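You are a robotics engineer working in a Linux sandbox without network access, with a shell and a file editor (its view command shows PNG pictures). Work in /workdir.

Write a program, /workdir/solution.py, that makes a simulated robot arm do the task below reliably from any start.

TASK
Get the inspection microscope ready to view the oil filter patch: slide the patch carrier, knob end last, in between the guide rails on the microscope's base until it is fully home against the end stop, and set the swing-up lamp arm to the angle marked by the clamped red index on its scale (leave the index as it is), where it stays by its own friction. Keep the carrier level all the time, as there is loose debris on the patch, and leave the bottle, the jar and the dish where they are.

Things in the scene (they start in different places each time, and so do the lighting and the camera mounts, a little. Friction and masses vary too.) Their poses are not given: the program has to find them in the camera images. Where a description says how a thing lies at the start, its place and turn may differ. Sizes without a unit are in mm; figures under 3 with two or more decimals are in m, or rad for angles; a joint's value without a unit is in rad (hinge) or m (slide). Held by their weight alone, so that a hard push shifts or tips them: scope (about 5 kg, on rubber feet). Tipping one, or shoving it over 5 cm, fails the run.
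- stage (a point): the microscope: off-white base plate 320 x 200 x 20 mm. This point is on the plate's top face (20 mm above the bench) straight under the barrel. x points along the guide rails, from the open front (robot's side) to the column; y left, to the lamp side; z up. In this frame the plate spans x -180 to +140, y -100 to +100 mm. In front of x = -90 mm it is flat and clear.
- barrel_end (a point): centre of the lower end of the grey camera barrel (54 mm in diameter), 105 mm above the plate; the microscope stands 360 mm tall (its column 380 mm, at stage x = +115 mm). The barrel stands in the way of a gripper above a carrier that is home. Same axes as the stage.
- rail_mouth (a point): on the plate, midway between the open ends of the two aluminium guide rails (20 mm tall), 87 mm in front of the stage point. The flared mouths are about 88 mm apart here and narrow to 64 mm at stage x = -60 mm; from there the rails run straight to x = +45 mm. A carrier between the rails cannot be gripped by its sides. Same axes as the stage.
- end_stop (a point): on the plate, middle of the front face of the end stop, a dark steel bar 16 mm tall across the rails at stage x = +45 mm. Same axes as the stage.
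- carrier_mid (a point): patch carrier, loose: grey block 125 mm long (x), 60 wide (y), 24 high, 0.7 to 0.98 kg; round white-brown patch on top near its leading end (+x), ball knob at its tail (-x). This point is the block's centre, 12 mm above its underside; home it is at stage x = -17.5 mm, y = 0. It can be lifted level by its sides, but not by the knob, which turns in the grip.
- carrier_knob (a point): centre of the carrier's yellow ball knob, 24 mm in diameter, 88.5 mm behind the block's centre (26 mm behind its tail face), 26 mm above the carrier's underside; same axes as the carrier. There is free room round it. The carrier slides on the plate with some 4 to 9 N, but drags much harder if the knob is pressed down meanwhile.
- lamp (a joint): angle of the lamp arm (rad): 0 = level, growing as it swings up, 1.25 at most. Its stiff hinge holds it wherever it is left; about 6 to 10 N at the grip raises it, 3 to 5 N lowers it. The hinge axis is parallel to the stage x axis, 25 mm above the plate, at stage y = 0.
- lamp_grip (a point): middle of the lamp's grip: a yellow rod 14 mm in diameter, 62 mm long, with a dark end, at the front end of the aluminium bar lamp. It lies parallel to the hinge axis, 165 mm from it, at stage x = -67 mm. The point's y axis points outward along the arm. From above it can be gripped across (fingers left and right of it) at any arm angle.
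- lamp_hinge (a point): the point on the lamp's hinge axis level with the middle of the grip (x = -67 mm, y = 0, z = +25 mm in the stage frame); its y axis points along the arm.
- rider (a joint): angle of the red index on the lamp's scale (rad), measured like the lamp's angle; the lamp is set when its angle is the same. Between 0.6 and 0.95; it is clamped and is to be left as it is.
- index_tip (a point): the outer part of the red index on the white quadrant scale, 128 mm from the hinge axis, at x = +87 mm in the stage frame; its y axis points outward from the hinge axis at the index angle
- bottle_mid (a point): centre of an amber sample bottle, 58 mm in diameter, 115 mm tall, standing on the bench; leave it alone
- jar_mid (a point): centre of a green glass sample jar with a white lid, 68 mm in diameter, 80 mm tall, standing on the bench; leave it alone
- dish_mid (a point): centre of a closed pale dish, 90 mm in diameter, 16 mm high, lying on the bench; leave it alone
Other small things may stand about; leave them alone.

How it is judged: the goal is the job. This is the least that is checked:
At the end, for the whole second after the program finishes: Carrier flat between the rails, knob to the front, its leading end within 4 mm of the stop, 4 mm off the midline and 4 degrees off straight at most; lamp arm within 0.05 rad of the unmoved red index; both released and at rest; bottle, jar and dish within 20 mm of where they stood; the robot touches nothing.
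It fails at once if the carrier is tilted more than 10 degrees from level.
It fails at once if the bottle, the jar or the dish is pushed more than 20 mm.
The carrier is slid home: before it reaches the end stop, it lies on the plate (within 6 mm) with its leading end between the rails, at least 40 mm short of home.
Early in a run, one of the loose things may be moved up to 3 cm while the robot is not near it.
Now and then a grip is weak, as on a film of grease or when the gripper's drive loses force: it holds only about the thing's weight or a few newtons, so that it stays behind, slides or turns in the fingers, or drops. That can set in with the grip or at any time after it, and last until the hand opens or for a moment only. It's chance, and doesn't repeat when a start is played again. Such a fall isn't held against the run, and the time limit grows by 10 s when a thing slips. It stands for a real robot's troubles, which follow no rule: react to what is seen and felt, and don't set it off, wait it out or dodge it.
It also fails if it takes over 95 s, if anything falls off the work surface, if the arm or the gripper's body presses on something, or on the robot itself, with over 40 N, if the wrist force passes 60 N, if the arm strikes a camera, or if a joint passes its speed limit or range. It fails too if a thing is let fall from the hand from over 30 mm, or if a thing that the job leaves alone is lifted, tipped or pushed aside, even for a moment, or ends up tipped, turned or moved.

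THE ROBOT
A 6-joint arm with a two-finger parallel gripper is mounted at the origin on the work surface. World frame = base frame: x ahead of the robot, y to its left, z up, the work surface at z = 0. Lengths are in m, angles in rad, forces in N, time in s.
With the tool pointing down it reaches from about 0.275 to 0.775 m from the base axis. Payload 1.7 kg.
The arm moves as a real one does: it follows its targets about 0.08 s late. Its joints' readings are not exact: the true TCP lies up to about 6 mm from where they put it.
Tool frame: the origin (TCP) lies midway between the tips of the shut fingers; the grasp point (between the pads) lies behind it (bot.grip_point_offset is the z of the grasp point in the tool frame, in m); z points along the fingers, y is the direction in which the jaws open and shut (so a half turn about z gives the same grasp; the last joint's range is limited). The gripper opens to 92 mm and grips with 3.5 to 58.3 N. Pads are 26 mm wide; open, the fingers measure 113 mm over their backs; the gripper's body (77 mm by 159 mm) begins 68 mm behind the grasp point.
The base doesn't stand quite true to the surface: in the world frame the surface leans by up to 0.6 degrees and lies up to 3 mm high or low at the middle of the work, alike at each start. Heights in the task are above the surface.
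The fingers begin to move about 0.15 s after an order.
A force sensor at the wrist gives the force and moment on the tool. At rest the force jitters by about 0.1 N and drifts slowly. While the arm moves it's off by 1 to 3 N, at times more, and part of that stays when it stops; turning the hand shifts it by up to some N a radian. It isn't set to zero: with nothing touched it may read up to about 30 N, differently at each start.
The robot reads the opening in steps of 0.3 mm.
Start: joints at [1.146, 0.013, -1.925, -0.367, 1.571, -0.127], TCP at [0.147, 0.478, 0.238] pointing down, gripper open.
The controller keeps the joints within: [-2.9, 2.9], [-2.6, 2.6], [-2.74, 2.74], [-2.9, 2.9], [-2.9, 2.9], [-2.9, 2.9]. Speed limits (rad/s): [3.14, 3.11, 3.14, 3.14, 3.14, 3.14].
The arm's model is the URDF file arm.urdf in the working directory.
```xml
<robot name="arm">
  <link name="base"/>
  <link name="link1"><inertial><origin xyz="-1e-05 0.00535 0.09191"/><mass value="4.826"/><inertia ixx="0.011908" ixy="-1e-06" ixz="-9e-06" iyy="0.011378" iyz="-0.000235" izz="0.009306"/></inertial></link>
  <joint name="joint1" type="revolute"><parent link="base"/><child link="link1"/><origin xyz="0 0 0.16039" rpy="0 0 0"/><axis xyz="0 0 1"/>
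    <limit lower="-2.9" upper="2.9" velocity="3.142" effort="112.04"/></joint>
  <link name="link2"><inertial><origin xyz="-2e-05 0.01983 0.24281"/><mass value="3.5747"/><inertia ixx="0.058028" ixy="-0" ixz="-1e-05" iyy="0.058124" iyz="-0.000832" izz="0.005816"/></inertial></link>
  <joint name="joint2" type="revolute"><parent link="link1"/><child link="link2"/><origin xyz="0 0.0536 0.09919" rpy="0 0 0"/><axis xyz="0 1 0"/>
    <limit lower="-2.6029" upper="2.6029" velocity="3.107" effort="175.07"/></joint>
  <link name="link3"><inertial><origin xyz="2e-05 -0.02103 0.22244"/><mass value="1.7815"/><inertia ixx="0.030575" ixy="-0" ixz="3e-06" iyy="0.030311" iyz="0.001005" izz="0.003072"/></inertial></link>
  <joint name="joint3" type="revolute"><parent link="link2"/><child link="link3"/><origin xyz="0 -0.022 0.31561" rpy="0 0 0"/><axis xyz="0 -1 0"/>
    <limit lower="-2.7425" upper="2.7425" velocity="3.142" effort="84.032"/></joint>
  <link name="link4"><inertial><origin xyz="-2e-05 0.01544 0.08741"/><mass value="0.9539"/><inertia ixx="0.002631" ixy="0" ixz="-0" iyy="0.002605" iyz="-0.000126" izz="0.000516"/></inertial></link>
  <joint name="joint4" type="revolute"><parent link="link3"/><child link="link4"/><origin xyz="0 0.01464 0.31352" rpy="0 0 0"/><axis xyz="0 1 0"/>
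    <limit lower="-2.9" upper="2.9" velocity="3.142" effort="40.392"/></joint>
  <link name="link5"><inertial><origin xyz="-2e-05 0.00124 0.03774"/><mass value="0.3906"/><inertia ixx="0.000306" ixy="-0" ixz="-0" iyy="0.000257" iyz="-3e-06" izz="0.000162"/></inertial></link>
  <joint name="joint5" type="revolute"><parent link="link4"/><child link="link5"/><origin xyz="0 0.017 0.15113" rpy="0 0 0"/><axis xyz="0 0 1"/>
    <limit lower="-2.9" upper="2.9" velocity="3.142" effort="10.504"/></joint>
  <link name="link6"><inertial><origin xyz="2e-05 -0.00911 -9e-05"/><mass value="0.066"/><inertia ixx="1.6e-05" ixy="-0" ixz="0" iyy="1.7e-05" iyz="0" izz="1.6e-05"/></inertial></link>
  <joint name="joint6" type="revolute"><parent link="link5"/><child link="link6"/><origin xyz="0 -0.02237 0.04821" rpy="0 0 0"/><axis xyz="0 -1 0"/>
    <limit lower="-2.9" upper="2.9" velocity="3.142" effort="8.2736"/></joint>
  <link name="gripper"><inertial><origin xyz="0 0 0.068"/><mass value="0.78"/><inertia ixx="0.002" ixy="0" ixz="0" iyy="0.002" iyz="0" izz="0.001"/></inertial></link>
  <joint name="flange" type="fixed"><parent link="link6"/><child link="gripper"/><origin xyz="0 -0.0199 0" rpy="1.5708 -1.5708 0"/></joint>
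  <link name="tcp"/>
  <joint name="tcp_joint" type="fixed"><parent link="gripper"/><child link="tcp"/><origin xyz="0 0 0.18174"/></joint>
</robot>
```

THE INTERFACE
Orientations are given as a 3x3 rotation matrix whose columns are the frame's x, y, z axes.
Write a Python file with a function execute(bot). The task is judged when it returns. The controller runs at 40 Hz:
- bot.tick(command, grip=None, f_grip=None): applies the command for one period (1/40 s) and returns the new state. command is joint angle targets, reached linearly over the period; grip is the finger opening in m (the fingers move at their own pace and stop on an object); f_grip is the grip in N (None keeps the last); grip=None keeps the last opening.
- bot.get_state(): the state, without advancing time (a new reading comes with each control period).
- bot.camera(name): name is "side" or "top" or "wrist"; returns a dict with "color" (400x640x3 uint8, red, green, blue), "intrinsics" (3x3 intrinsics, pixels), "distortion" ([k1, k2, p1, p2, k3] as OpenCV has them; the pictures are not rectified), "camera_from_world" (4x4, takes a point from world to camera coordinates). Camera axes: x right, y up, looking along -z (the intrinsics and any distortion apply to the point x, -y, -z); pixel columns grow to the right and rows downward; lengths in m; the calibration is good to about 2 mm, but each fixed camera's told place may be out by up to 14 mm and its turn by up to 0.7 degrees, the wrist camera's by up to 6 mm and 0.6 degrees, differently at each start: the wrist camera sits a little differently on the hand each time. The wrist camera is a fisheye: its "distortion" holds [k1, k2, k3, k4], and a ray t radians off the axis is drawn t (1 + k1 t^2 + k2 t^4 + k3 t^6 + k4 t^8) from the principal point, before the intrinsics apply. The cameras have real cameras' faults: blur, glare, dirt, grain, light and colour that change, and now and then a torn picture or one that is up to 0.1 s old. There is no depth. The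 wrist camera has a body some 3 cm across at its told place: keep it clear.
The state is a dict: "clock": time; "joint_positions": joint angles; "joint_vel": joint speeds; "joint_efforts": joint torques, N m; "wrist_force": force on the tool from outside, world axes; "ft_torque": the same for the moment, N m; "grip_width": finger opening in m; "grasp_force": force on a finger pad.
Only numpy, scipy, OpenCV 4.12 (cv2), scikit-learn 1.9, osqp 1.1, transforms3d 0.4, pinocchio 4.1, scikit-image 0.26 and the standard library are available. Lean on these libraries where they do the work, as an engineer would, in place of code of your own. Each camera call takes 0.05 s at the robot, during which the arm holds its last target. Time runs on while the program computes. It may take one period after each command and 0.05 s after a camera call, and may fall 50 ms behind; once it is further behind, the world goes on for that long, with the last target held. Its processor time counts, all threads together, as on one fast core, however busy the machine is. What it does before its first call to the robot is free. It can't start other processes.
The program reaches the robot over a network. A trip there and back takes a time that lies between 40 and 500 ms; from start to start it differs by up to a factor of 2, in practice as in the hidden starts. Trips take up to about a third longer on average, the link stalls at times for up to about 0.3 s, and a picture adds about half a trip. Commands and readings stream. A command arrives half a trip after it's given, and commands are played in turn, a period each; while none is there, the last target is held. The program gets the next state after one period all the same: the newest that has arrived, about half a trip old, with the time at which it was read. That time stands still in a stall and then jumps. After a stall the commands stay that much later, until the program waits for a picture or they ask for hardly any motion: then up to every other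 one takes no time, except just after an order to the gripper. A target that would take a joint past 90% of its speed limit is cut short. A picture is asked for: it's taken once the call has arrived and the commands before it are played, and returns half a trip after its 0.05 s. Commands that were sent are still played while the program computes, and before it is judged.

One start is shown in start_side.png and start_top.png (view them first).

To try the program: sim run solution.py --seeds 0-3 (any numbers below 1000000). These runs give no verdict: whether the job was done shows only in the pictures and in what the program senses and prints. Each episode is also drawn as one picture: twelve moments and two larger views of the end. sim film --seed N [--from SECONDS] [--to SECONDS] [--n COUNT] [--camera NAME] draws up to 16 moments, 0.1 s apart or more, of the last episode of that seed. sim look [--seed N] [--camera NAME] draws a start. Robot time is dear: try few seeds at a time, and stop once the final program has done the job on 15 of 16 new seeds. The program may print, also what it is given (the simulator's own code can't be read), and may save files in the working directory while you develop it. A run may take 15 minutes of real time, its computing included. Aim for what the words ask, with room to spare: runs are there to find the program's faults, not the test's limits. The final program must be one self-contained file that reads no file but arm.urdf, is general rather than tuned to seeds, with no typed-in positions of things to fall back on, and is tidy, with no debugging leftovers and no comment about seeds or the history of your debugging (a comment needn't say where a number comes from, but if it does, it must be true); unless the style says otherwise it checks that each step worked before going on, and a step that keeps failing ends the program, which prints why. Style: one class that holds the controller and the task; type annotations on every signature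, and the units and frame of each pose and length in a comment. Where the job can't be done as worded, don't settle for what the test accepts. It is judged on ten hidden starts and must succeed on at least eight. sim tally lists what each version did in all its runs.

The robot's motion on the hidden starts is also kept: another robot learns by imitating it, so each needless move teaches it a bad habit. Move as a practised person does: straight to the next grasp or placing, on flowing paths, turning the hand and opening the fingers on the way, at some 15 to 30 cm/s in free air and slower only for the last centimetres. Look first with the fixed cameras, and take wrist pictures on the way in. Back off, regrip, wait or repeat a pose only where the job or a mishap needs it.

View /workdir/start_side.png

View /workdir/start_top.png

```bash
cd /workdir; ls -la; cat arm.urdf | head -50; sim --help; sim run --help; sim look --help; nproc; which python python3; python3 -V
```

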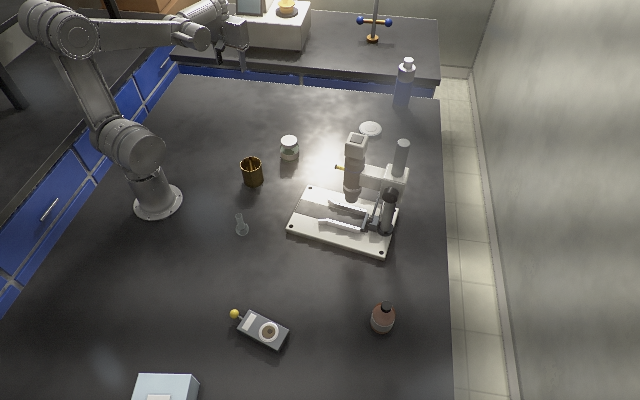

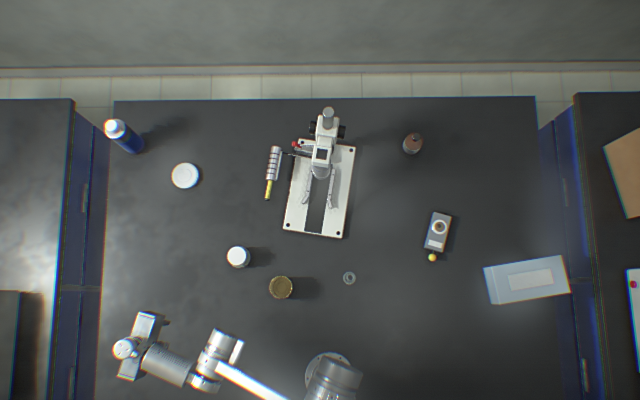

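```text
total 608
drwxr-xr-x  3 agent agent   4096 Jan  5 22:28 .
drwxr-xr-x 23 root  root    4096 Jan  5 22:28 ..
-rw-r--r--  1 agent agent   3044 Jan  1  1970 arm.urdf
drwxr-xr-x  2 agent agent   4096 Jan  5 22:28 pics
-rw-r--r--  1 agent agent 330104 Jan  1  1970 start_side.png
-rw-r--r--  1 agent agent 270864 Jan  1  1970 start_top.png
<robot name="arm">
  <link name="base"/>
  <link name="link1"><inertial><origin xyz="-1e-05 0.00535 0.09191"/><mass value="4.826"/><inertia ixx="0.011908" ixy="-1e-06" ixz="-9e-06" iyy="0.011378" iyz="-0.000235" izz="0.009306"/></inertial></link>
  <joint name="joint1" type="revolute"><parent link="base"/><child link="link1"/><origin xyz="0 0 0.16039" rpy="0 0 0"/><axis xyz="0 0 1"/>
    <limit lower="-2.9" upper="2.9" velocity="3.142" effort="112.04"/></joint>
  <link name="link2"><inertial><origin xyz="-2e-05 0.01983 0.24281"/><mass value="3.5747"/><inertia ixx="0.058028" ixy="-0" ixz="-1e-05" iyy="0.058124" iyz="-0.000832" izz="0.005816"/></inertial></link>
  <joint name="joint2" type="revolute"><parent link="link1"/><child link="link2"/><origin xyz="0 0.0536 0.09919" rpy="0 0 0"/><axis xyz="0 1 0"/>
    <limit lower="-2.6029" upper="2.6029" velocity="3.107" effort="175.07"/></joint>
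  <link name="link3"><inertial><origin xyz="2e-05 -0.02103 0.22244"/><mass value="1.7815"/><inertia ixx="0.030575" ixy="-0" ixz="3e-06" iyy="0.030311" iyz="0.001005" izz="0.003072"/></inertial></link>
  <joint name="joint3" type="revolute"><parent link="link2"/><child link="link3"/><origin xyz="0 -0.022 0.31561" rpy="0 0 0"/><axis xyz="0 -1 0"/>
    <limit lower="-2.7425" upper="2.7425" velocity="3.142" effort="84.032"/></joint>
  <link name="link4"><inertial><origin xyz="-2e-05 0.01544 0.08741"/><mass value="0.9539"/><inertia ixx="0.002631" ixy="0" ixz="-0" iyy="0.002605" iyz="-0.000126" izz="0.000516"/></inertial></link>
  <joint name="joint4" type="revolute"><parent link="link3"/><child link="link4"/><origin xyz="0 0.01464 0.31352" rpy="0 0 0"/><axis xyz="0 1 0"/>
    <limit lower="-2.9" upper="2.9" velocity="3.142" effort="40.392"/></joint>
  <link name="link5"><inertial><origin xyz="-2e-05 0.00124 0.03774"/><mass value="0.3906"/><inertia ixx="0.000306" ixy="-0" ixz="-0" iyy="0.000257" iyz="-3e-06" izz="0.000162"/></inertial></link>
  <joint name="joint5" type="revolute"><parent link="link4"/><child link="link5"/><origin xyz="0 0.017 0.15113" rpy="0 0 0"/><axis xyz="0 0 1"/>
    <limit lower="-2.9" upper="2.9" velocity="3.142" effort="10.504"/></joint>
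  <link name="link6"><inertial><origin xyz="2e-05 -0.00911 -9e-05"/><mass value="0.066"/><inertia ixx="1.6e-05" ixy="-0" ixz="0" iyy="1.7e-05" iyz="0" izz="1.6e-05"/></inertial></link>
  <joint name="joint6" type="revolute"><parent link="link5"/><child link="link6"/><origin xyz="0 -0.02237 0.04821" rpy="0 0 0"/><axis xyz="0 -1 0"/>
    <limit lower="-2.9" upper="2.9" velocity="3.142" effort="8.2736"/></joint>
  <link name="gripper"><inertial><origin xyz="0 0 0.068"/><mass value="0.78"/><inertia ixx="0.002" ixy="0" ixz="0" iyy="0.002" iyz="0" izz="0.001"/></inertial></link>
  <joint name="flange" type="fixed"><parent link="link6"/><child link="gripper"/><origin xyz="0 -0.0199 0" rpy="1.5708 -1.5708 0"/></joint>
  <link name="tcp"/>
  <joint name="tcp_joint" type="fixed"><parent link="gripper"/><child link="tcp"/><origin xyz="0 0 0.18174"/></joint>
</robot>usage: sim [-h] {run,look,film,tally} ...

positional arguments:
  {run,look,film,tally}

options:
  -h, --help            show this help message and exit
usage: sim run [-h] [--seeds SEEDS] [--film] program

positional arguments:
  program

options:
  -h, --help     show this help message and exit
  --seeds SEEDS
  --film
usage: sim look [-h] [--seed SEED] [--camera CAMERA]

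options:
  -h, --help       show this help message and exit
  --seed SEED
  --camera CAMERA
4
/bin/python
/bin/python3
Python 3.13.15
```

```bash
cd /workdir; mkdir -p dev data; cat > dev/snap.py <<'E'
import numpy as np, pickle, time, os
def execute(bot):
    print([a for a in dir(bot) if not a.startswith('_')], bot.grip_point_offset)
    s=bot.get_state(); print(s)
    d={'state':s}
    for n in ['top','side','wrist']:
        d[n]=bot.camera(n); print(n,bot.get_state()['clock'])
        c=d[n]; print(c['intrinsics'].round(1).tolist(),c['distortion'],np.linalg.inv(c['camera_from_world']).round(3))
    for n in ['top','side']:
        d[n+'2']=bot.camera(n)
    pickle.dump(d,open('data/snap_%d.pkl'%time.time_ns(),'wb'))
E
time sim run dev/snap.py --seeds 0-1; ls data pics; sim look --seed 2; sim look --seed 2 --camera wrist
```

```text
seed 0: ran (2.6 s)
  peaks (forces smoothed over 0.04 s; joint_speed as a share of its limit): {'wrist_N': 0.01, 'joint_speed': 0.0}
  printed:
    ['IKError', 'camera', 'get_state', 'grip_point_offset', 'tick'] -0.0115
    {'clock': 0.0, 'joint_positions': array([ 1.14618614,  0.01328714, -1.92599166, -0.36719816,  1.57079982,
           -0.12683305]), 'joint_vel': array([ 4.49910666e-04, -2.13995111e-04, -8.55884682e-04, -1.87164053e-04,
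           -9.89047749e-04,  8.71818092e-05]), 'joint_efforts': array([ 3.95781308e-02, -1.72584937e+01,  1.30940596e+01, -3.17324692e+00,
           -6.64363941e-04,  2.44583168e-03]), 'wrist_force': array([  4.30568909,   8.34696842, -13.98572848]), 'ft_torque': array([ 0.21597839, -0.26278976, -0.08939265]), 'grasp_force': 0.0, 'grip_width': 0.092006}
    top 0.1917
    [[508.7, 0.0, 319.1], [0.0, 508.5, 198.4], [0.0, 0.0, 1.0]] [0. 0. 0. 0. 0.] [[-0.013  0.981 -0.193  0.248]
     [-1.    -0.012  0.008  0.026]
     [ 0.005  0.193  0.981  1.677]
     [ 0.     0.     0.     1.   ]]
    side 0.45
    [[384.2, 0.0, 321.7], [0.0, 384.1, 199.2], [0.0, 0.0, 1.0]] [ 7.630e-03 -4.988e-02 -9.000e-05 -4.700e-04  3.309e-02] [[ 0.99  -0.108  0.094  0.655]
     [ 0.143  0.741 -0.656 -0.728]
     [ 0.002  0.663  0.749  0.96 ]
     [ 0.     0.     0.     1.   ]]
    wrist 0.7167
    [[299.9, 0.0, 322.6], [0.0, 300.0, 211.2], [0.0, 0.0, 1.0]] [-2.25e-02  9.90e-04 -1.69e-03 -3.00e-05] [[ 0.956  0.285  0.074  0.149]
     [-0.295  0.924  0.242  0.55 ]
     [ 0.    -0.253  0.967  0.399]
     [ 0.     0.     0.     1.   ]]
seed 1: ran (2.66 s)
  peaks (forces smoothed over 0.04 s; joint_speed as a share of its limit): {'wrist_N': 0.01, 'joint_speed': 0.0}
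  printed:
    ['IKError', 'camera', 'get_state', 'grip_point_offset', 'tick'] -0.0115
    {'clock': 0.0, 'joint_positions': array([ 1.14620147,  0.01330119, -1.92601304, -0.36721342,  1.57080415,
           -0.12679249]), 'joint_vel': array([-0.00016065,  0.00021641, -0.00072566,  0.00014355,  0.00070995,
            0.00085757]), 'joint_efforts': array([ 4.08666087e-02, -1.72662851e+01,  1.30970004e+01, -3.17236453e+00,
            5.90143258e-03,  5.60225010e-03]), 'wrist_force': array([ 1.26273723, -7.90647712, -3.60503504]), 'ft_torque': array([-0.08263579,  0.03212871, -0.08595866]), 'grasp_force': 0.0, 'grip_width': 0.092006}
    top 0.2
    [[508.7, 0.0, 319.1], [0.0, 508.5, 198.4], [0.0, 0.0, 1.0]] [0. 0. 0. 0. 0.] [[-0.035  0.979 -0.199  0.22 ]
     [-0.999 -0.036 -0.002  0.039]
     [-0.009  0.199  0.98   1.691]
     [ 0.     0.     0.     1.   ]]
    side 0.4667
    [[384.2, 0.0, 321.7], [0.0, 384.1, 199.2], [0.0, 0.0, 1.0]] [ 7.630e-03 -4.988e-02 -9.000e-05 -4.700e-04  3.309e-02] [[ 0.993 -0.073  0.09   0.655]
     [ 0.114  0.756 -0.645 -0.715]
     [-0.021  0.651  0.759  0.975]
     [ 0.     0.     0.     1.   ]]
    wrist 0.7417
    [[299.9, 0.0, 322.6], [0.0, 300.0, 211.2], [0.0, 0.0, 1.0]] [-2.25e-02  9.90e-04 -1.69e-03 -3.00e-05] [[ 0.956  0.285  0.074  0.149]
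     [-0.295  0.924  0.242  0.55 ]
     [ 0.    -0.253  0.967  0.399]
     [ 0.     0.     0.     1.   ]]
2 run
data:
snap_1799188211828441273.pkl
snap_1799188211931307947.pkl

pics:
picture: /workdir/pics/look_1.png
picture: /workdir/pics/look_2.png

real	0m4.832s
user	0m0.034s
sys	0m0.004s
```

```bash
cd /workdir; i=0; for f in $(ls data/snap_*); do mv $f data/s$i.pkl; i=$((i+1)); done
for s in $(seq 2 15); do sim run dev/snap.py --seeds $s | grep -E "^    (top|side|wrist) " | tr '\n' ' '; echo; mv data/snap_* data/s$s.pkl; done
cat > dev/mont.py <<'E'
import pickle,cv2,numpy as np
for n in ['top','side']:
  for k in range(2):
    ims=[pickle.load(open(f'data/s{i}.pkl','rb'))[n]['color'][...,::-1] for i in range(k*8,k*8+8)]+[pickle.load(open(f'data/s{k}.pkl','rb'))['wrist']['color'][...,::-1]]
    cv2.imwrite(f'pics/m_{n}{k}.png',np.vstack([np.hstack(ims[j*3:j*3+3]) for j in range(3)]))
E
python dev/mont.py
```

View /workdir/pics/m_top0.png

View /workdir/pics/m_top1.png

View /workdir/pics/m_side0.png

View /workdir/pics/m_side1.png

```text
    top 0.2     side 0.4667     wrist 0.725 
    top 0.2417     side 0.575     wrist 0.9 
    top 0.2083     side 0.4917     wrist 0.775 
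    top 0.225     side 0.55     wrist 0.8667 
    top 0.1917     side 0.4417     wrist 0.7 
    top 0.2833     side 0.6667     wrist 1.0583 
    top 0.2667     side 0.6417     wrist 1.0 
    top 0.2     side 0.4667     wrist 0.7417 
    top 0.1917     side 0.4667     wrist 0.7333 
    top 0.2333     side 0.55     wrist 0.8667 
    top 0.2333     side 0.5583     wrist 0.8833 
    top 0.225     side 0.525     wrist 0.8333 
    top 0.225     side 0.5333     wrist 0.8417 
    top 0.2417     side 0.5833     wrist 0.9167
```

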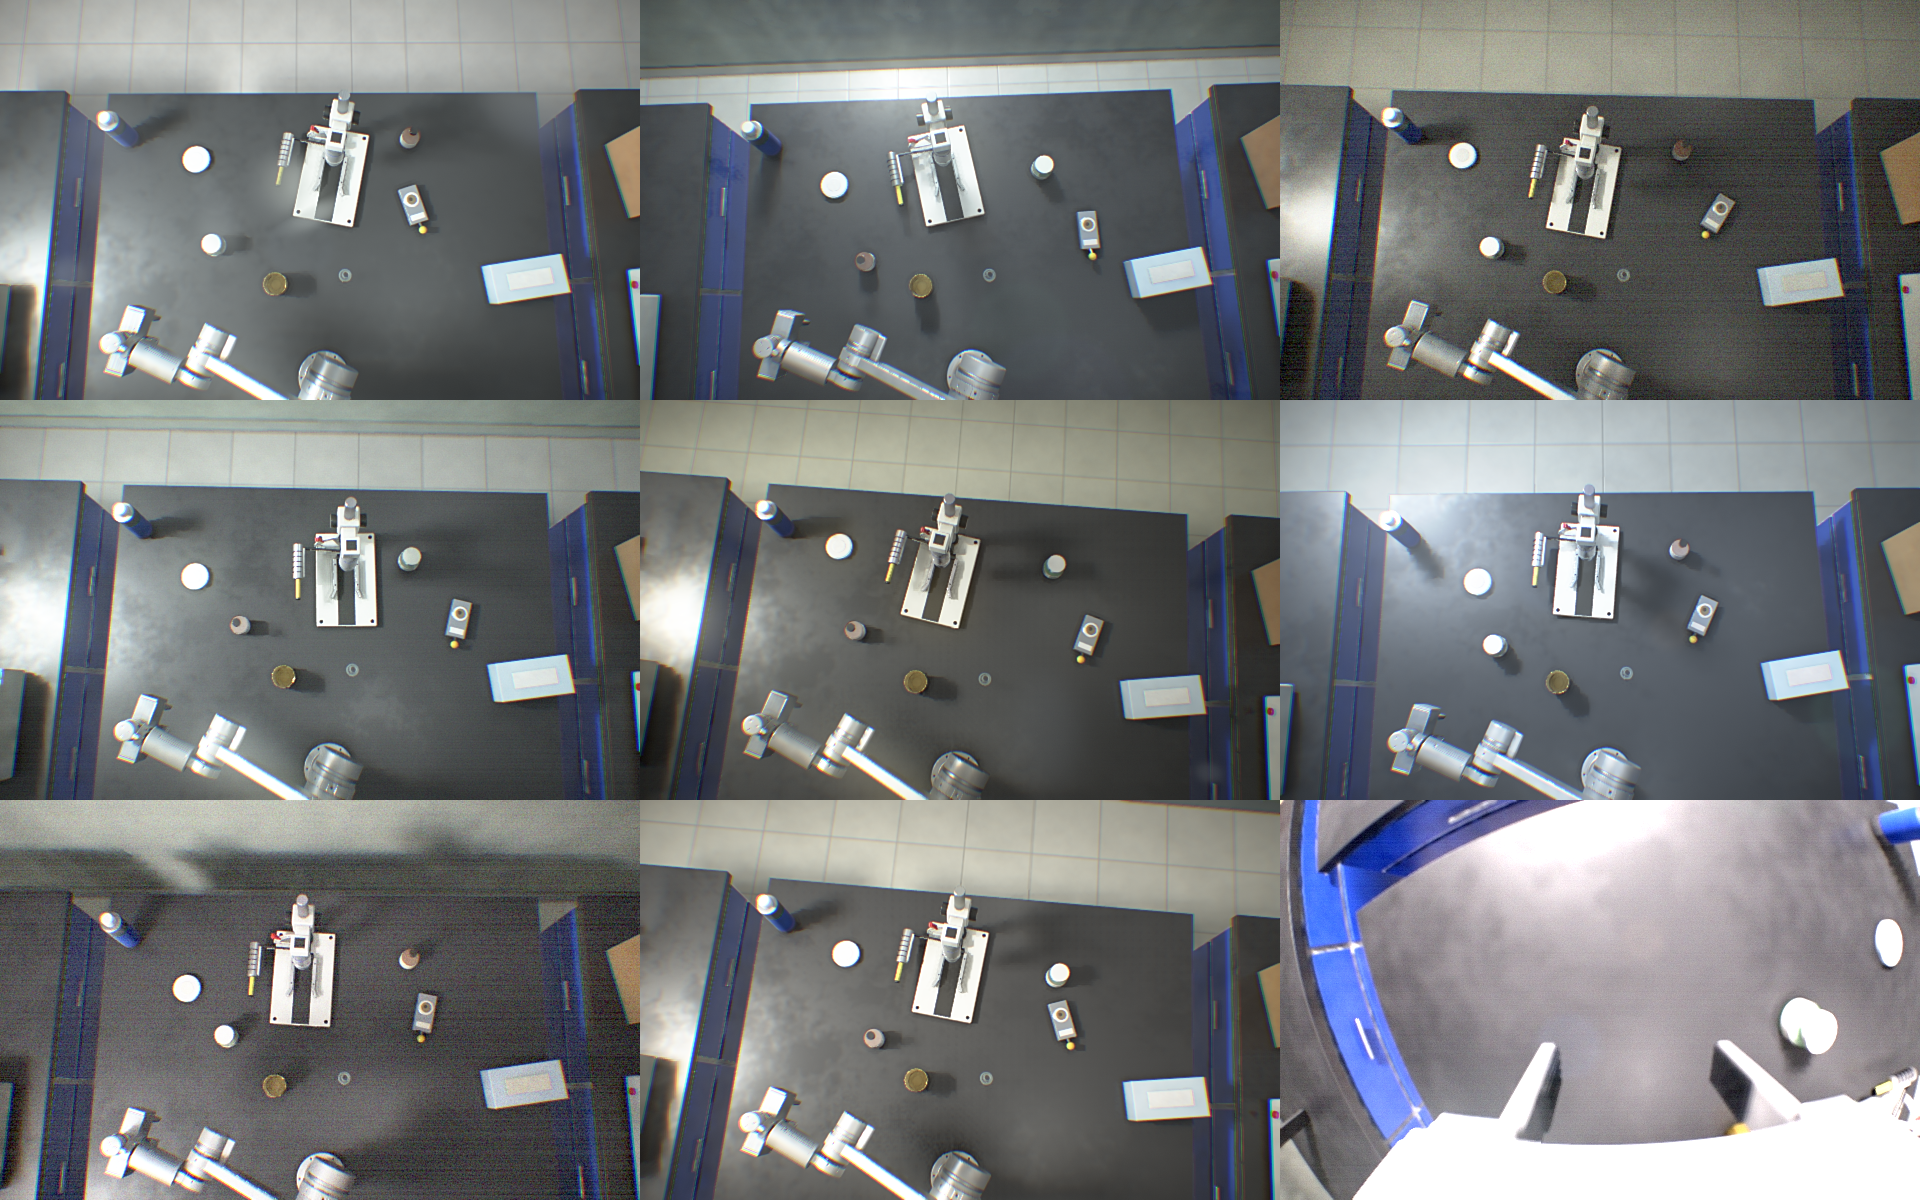

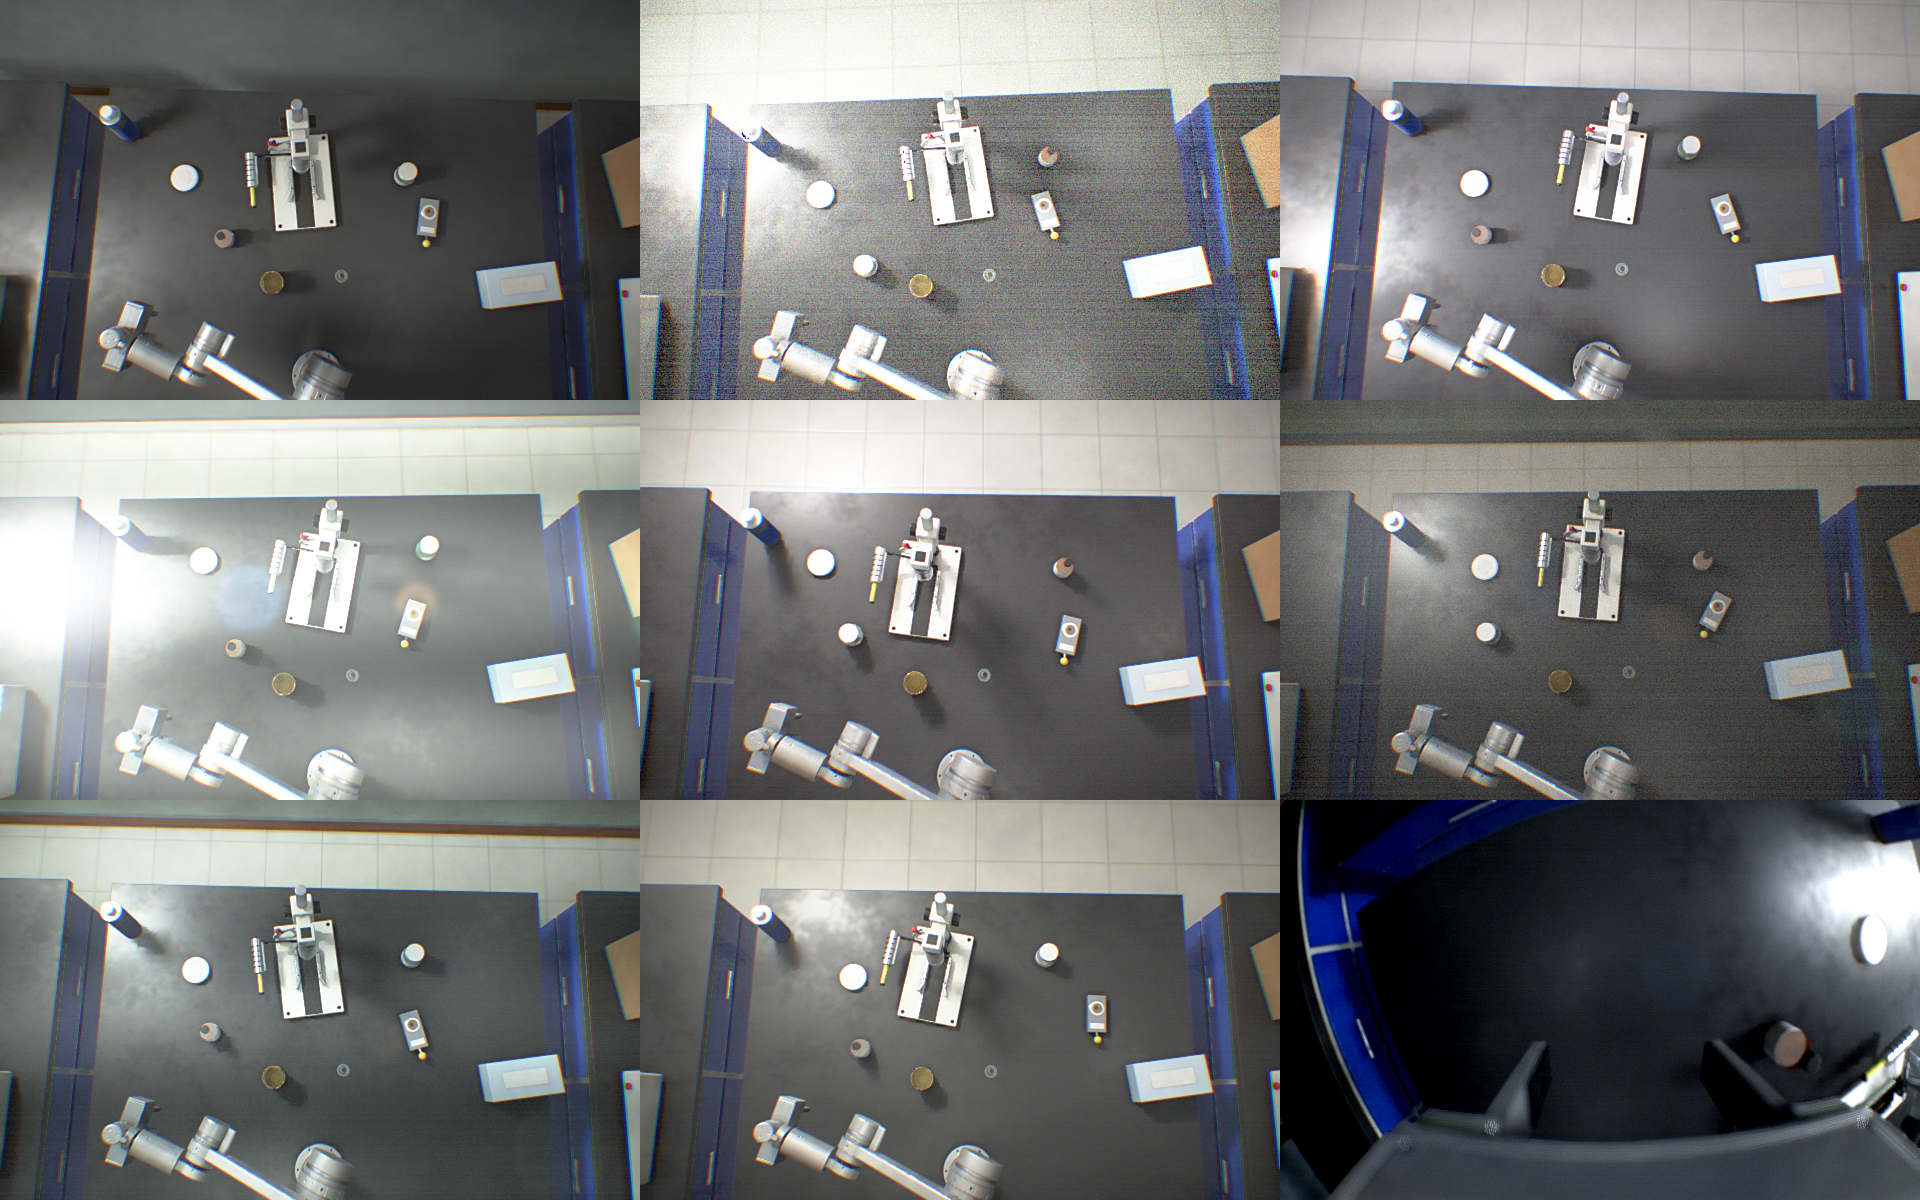

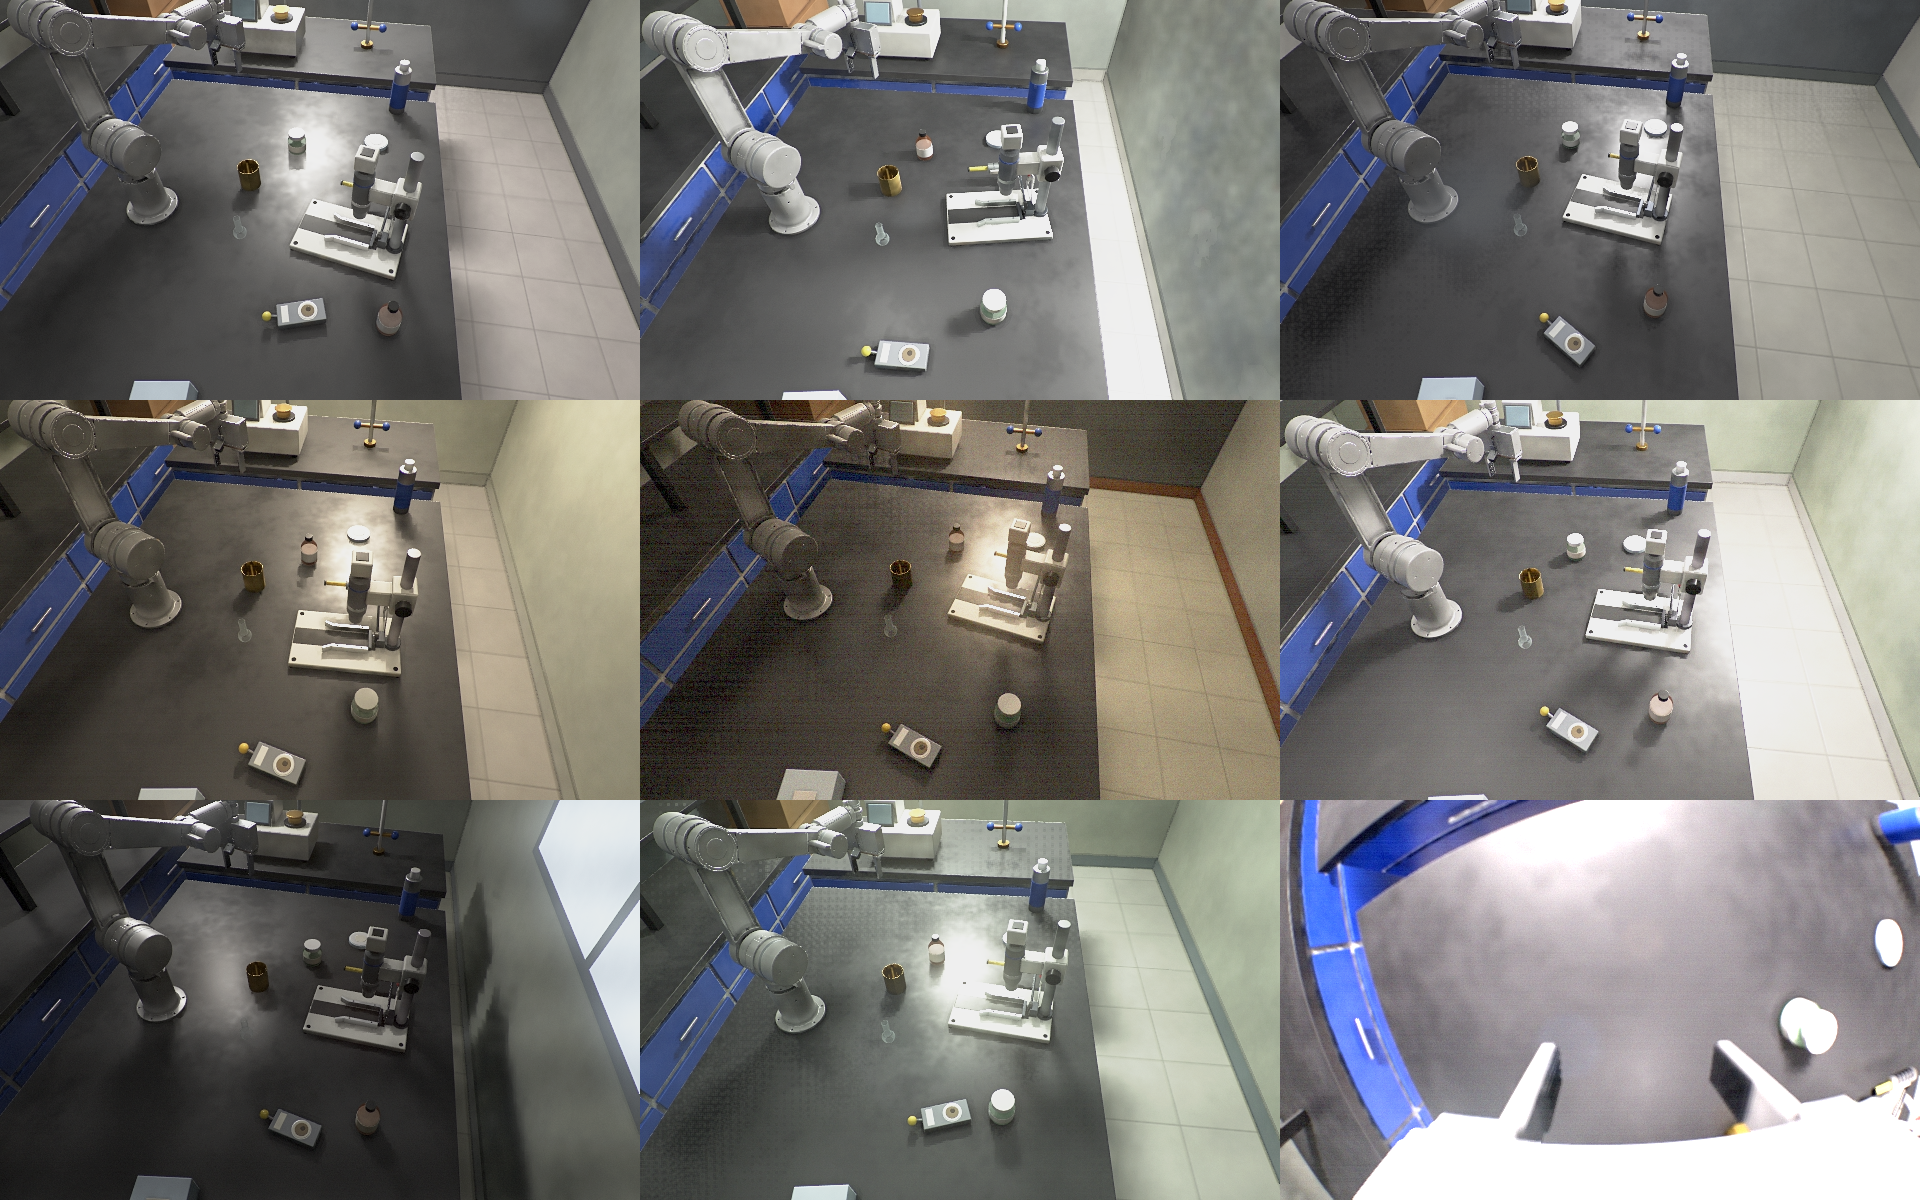

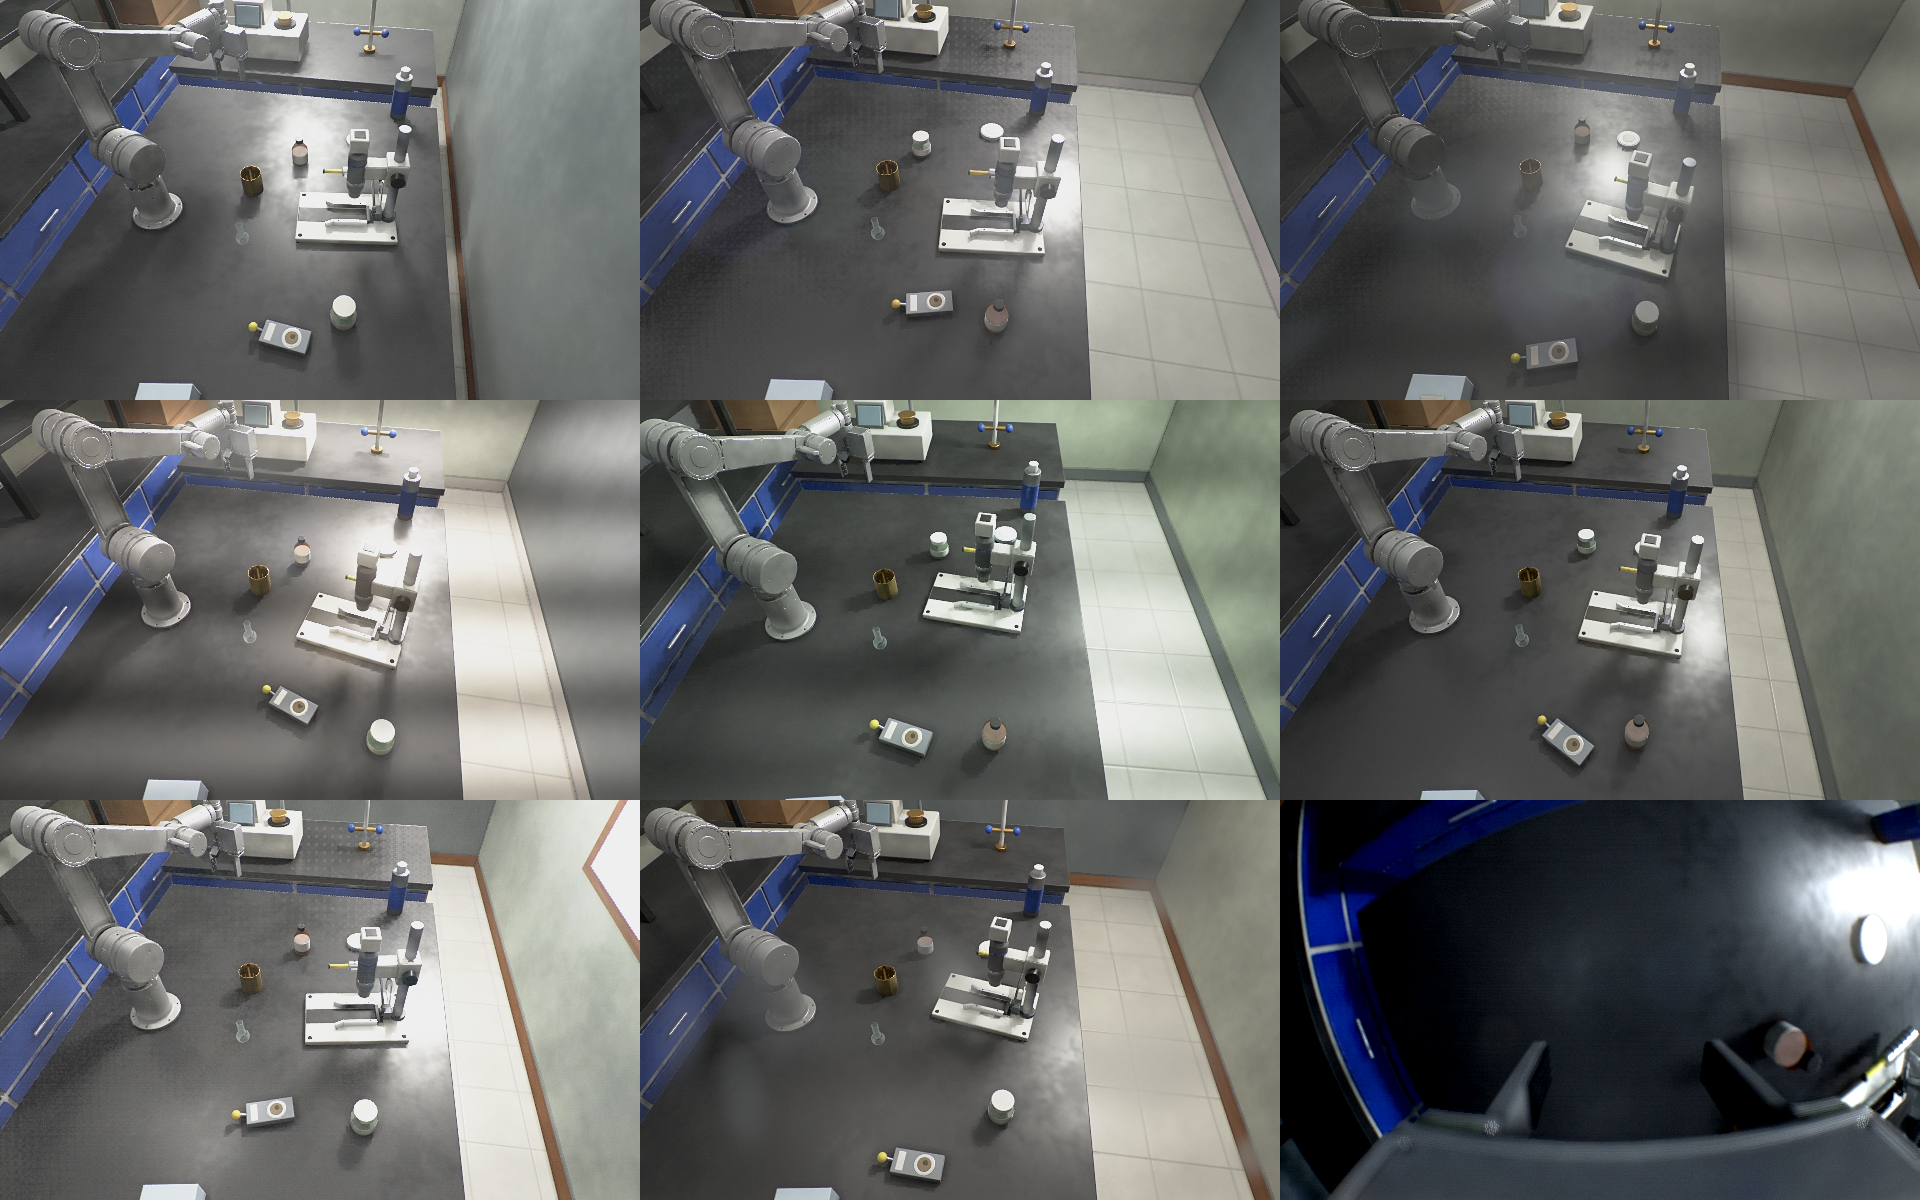

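```bash
cd /workdir; cat > dev/lib.py <<'E'
import numpy as np, pinocchio as pin, cv2, pickle
from scipy.spatial.transform import Rotation as Rot
M=pin.buildModelFromUrdf('arm.urdf'); D=M.createData(); F=M.getFrameId('tcp')
def fk(q):
    pin.framesForwardKinematics(M,D,np.array(q)); return D.oMf[F].homogeneous.copy()
def ik(T,q):
    q=np.array(q)
    for i in range(100):
        e=pin.log6(pin.SE3(np.linalg.inv(fk(q))@T)).vector
        if np.linalg.norm(e)<1e-6:break
        J=pin.computeFrameJacobian(M,D,q,F); d=np.linalg.solve(J.T@J+1e-6*np.eye(6),J.T@e); q+=d*min(1,.3/abs(d).max())
    return q
def proj(c,P):
    T=c['camera_from_world']; p=(P@T[:3,:3].T+T[:3,3])*[1,-1,-1]; K=c['intrinsics'];k=c['distortion']
    if len(k)==4:
        r=np.hypot(p[...,0],p[...,1]);t=np.arctan2(r,p[...,2]);s=t*(1+k[0]*t**2+k[1]*t**4+k[2]*t**6+k[3]*t**8)/r
        u=p[...,:2]*s[...,None]
    else:
        u=p[...,:2]/p[...,2:];r2=(u**2).sum(-1,keepdims=True);u=u*(1+k[0]*r2+k[1]*r2**2+k[4]*r2**3)
    return u*[K[0,0],K[1,1]]+K[:2,2]
def rect(c,T,xr,yr,res,z=0):
    X,Y=np.meshgrid(np.arange(xr[1],xr[0],-res),np.arange(yr[1],yr[0],-res),indexing='ij')
    P=np.stack([X,Y,X*0+z],-1)@T[:3,:3].T+T[:3,3]
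    return cv2.remap(c['color'],proj(c,P).astype('f4'),None,cv2.INTER_CUBIC)
def load(f): return pickle.load(open(f,'rb'))
E
cat > dev/a.py <<'E'
from lib import *
np.set_printoptions(precision=4,suppress=True)
for i in range(3):
    d=load(f'data/s{i}.pkl');T=fk(d['state']['joint_positions']);print(np.linalg.inv(T)@np.linalg.inv(d['wrist']['camera_from_world']))
print(T)
d=load('data/s3.pkl')
cv2.imwrite('pics/a.png',np.vstack([rect(d[n],np.eye(4),(.2,.9),(-.6,.5),.001,.02) for n in['top','side']])[...,::-1])
E
python dev/a.py
```

View /workdir/pics/a.png

```text
[[-0.0013  0.9678  0.2518  0.0694]
 [ 1.      0.0014 -0.0003 -0.0192]
 [-0.0006  0.2518 -0.9678 -0.1616]
 [ 0.      0.      0.      1.    ]]
[[-0.0013  0.9678  0.2518  0.0694]
 [ 1.      0.0014 -0.0003 -0.0192]
 [-0.0006  0.2518 -0.9678 -0.1616]
 [ 0.      0.      0.      1.    ]]
[[-0.0013  0.9678  0.2518  0.0694]
 [ 1.      0.0014 -0.0003 -0.0192]
 [-0.0006  0.2518 -0.9678 -0.1616]
 [ 0.      0.      0.      1.    ]]
[[ 0.2934  0.956  -0.0005  0.1466]
 [ 0.956  -0.2934 -0.0012  0.4778]
 [-0.0013 -0.0002 -1.      0.238 ]
 [ 0.      0.      0.      1.    ]]
```

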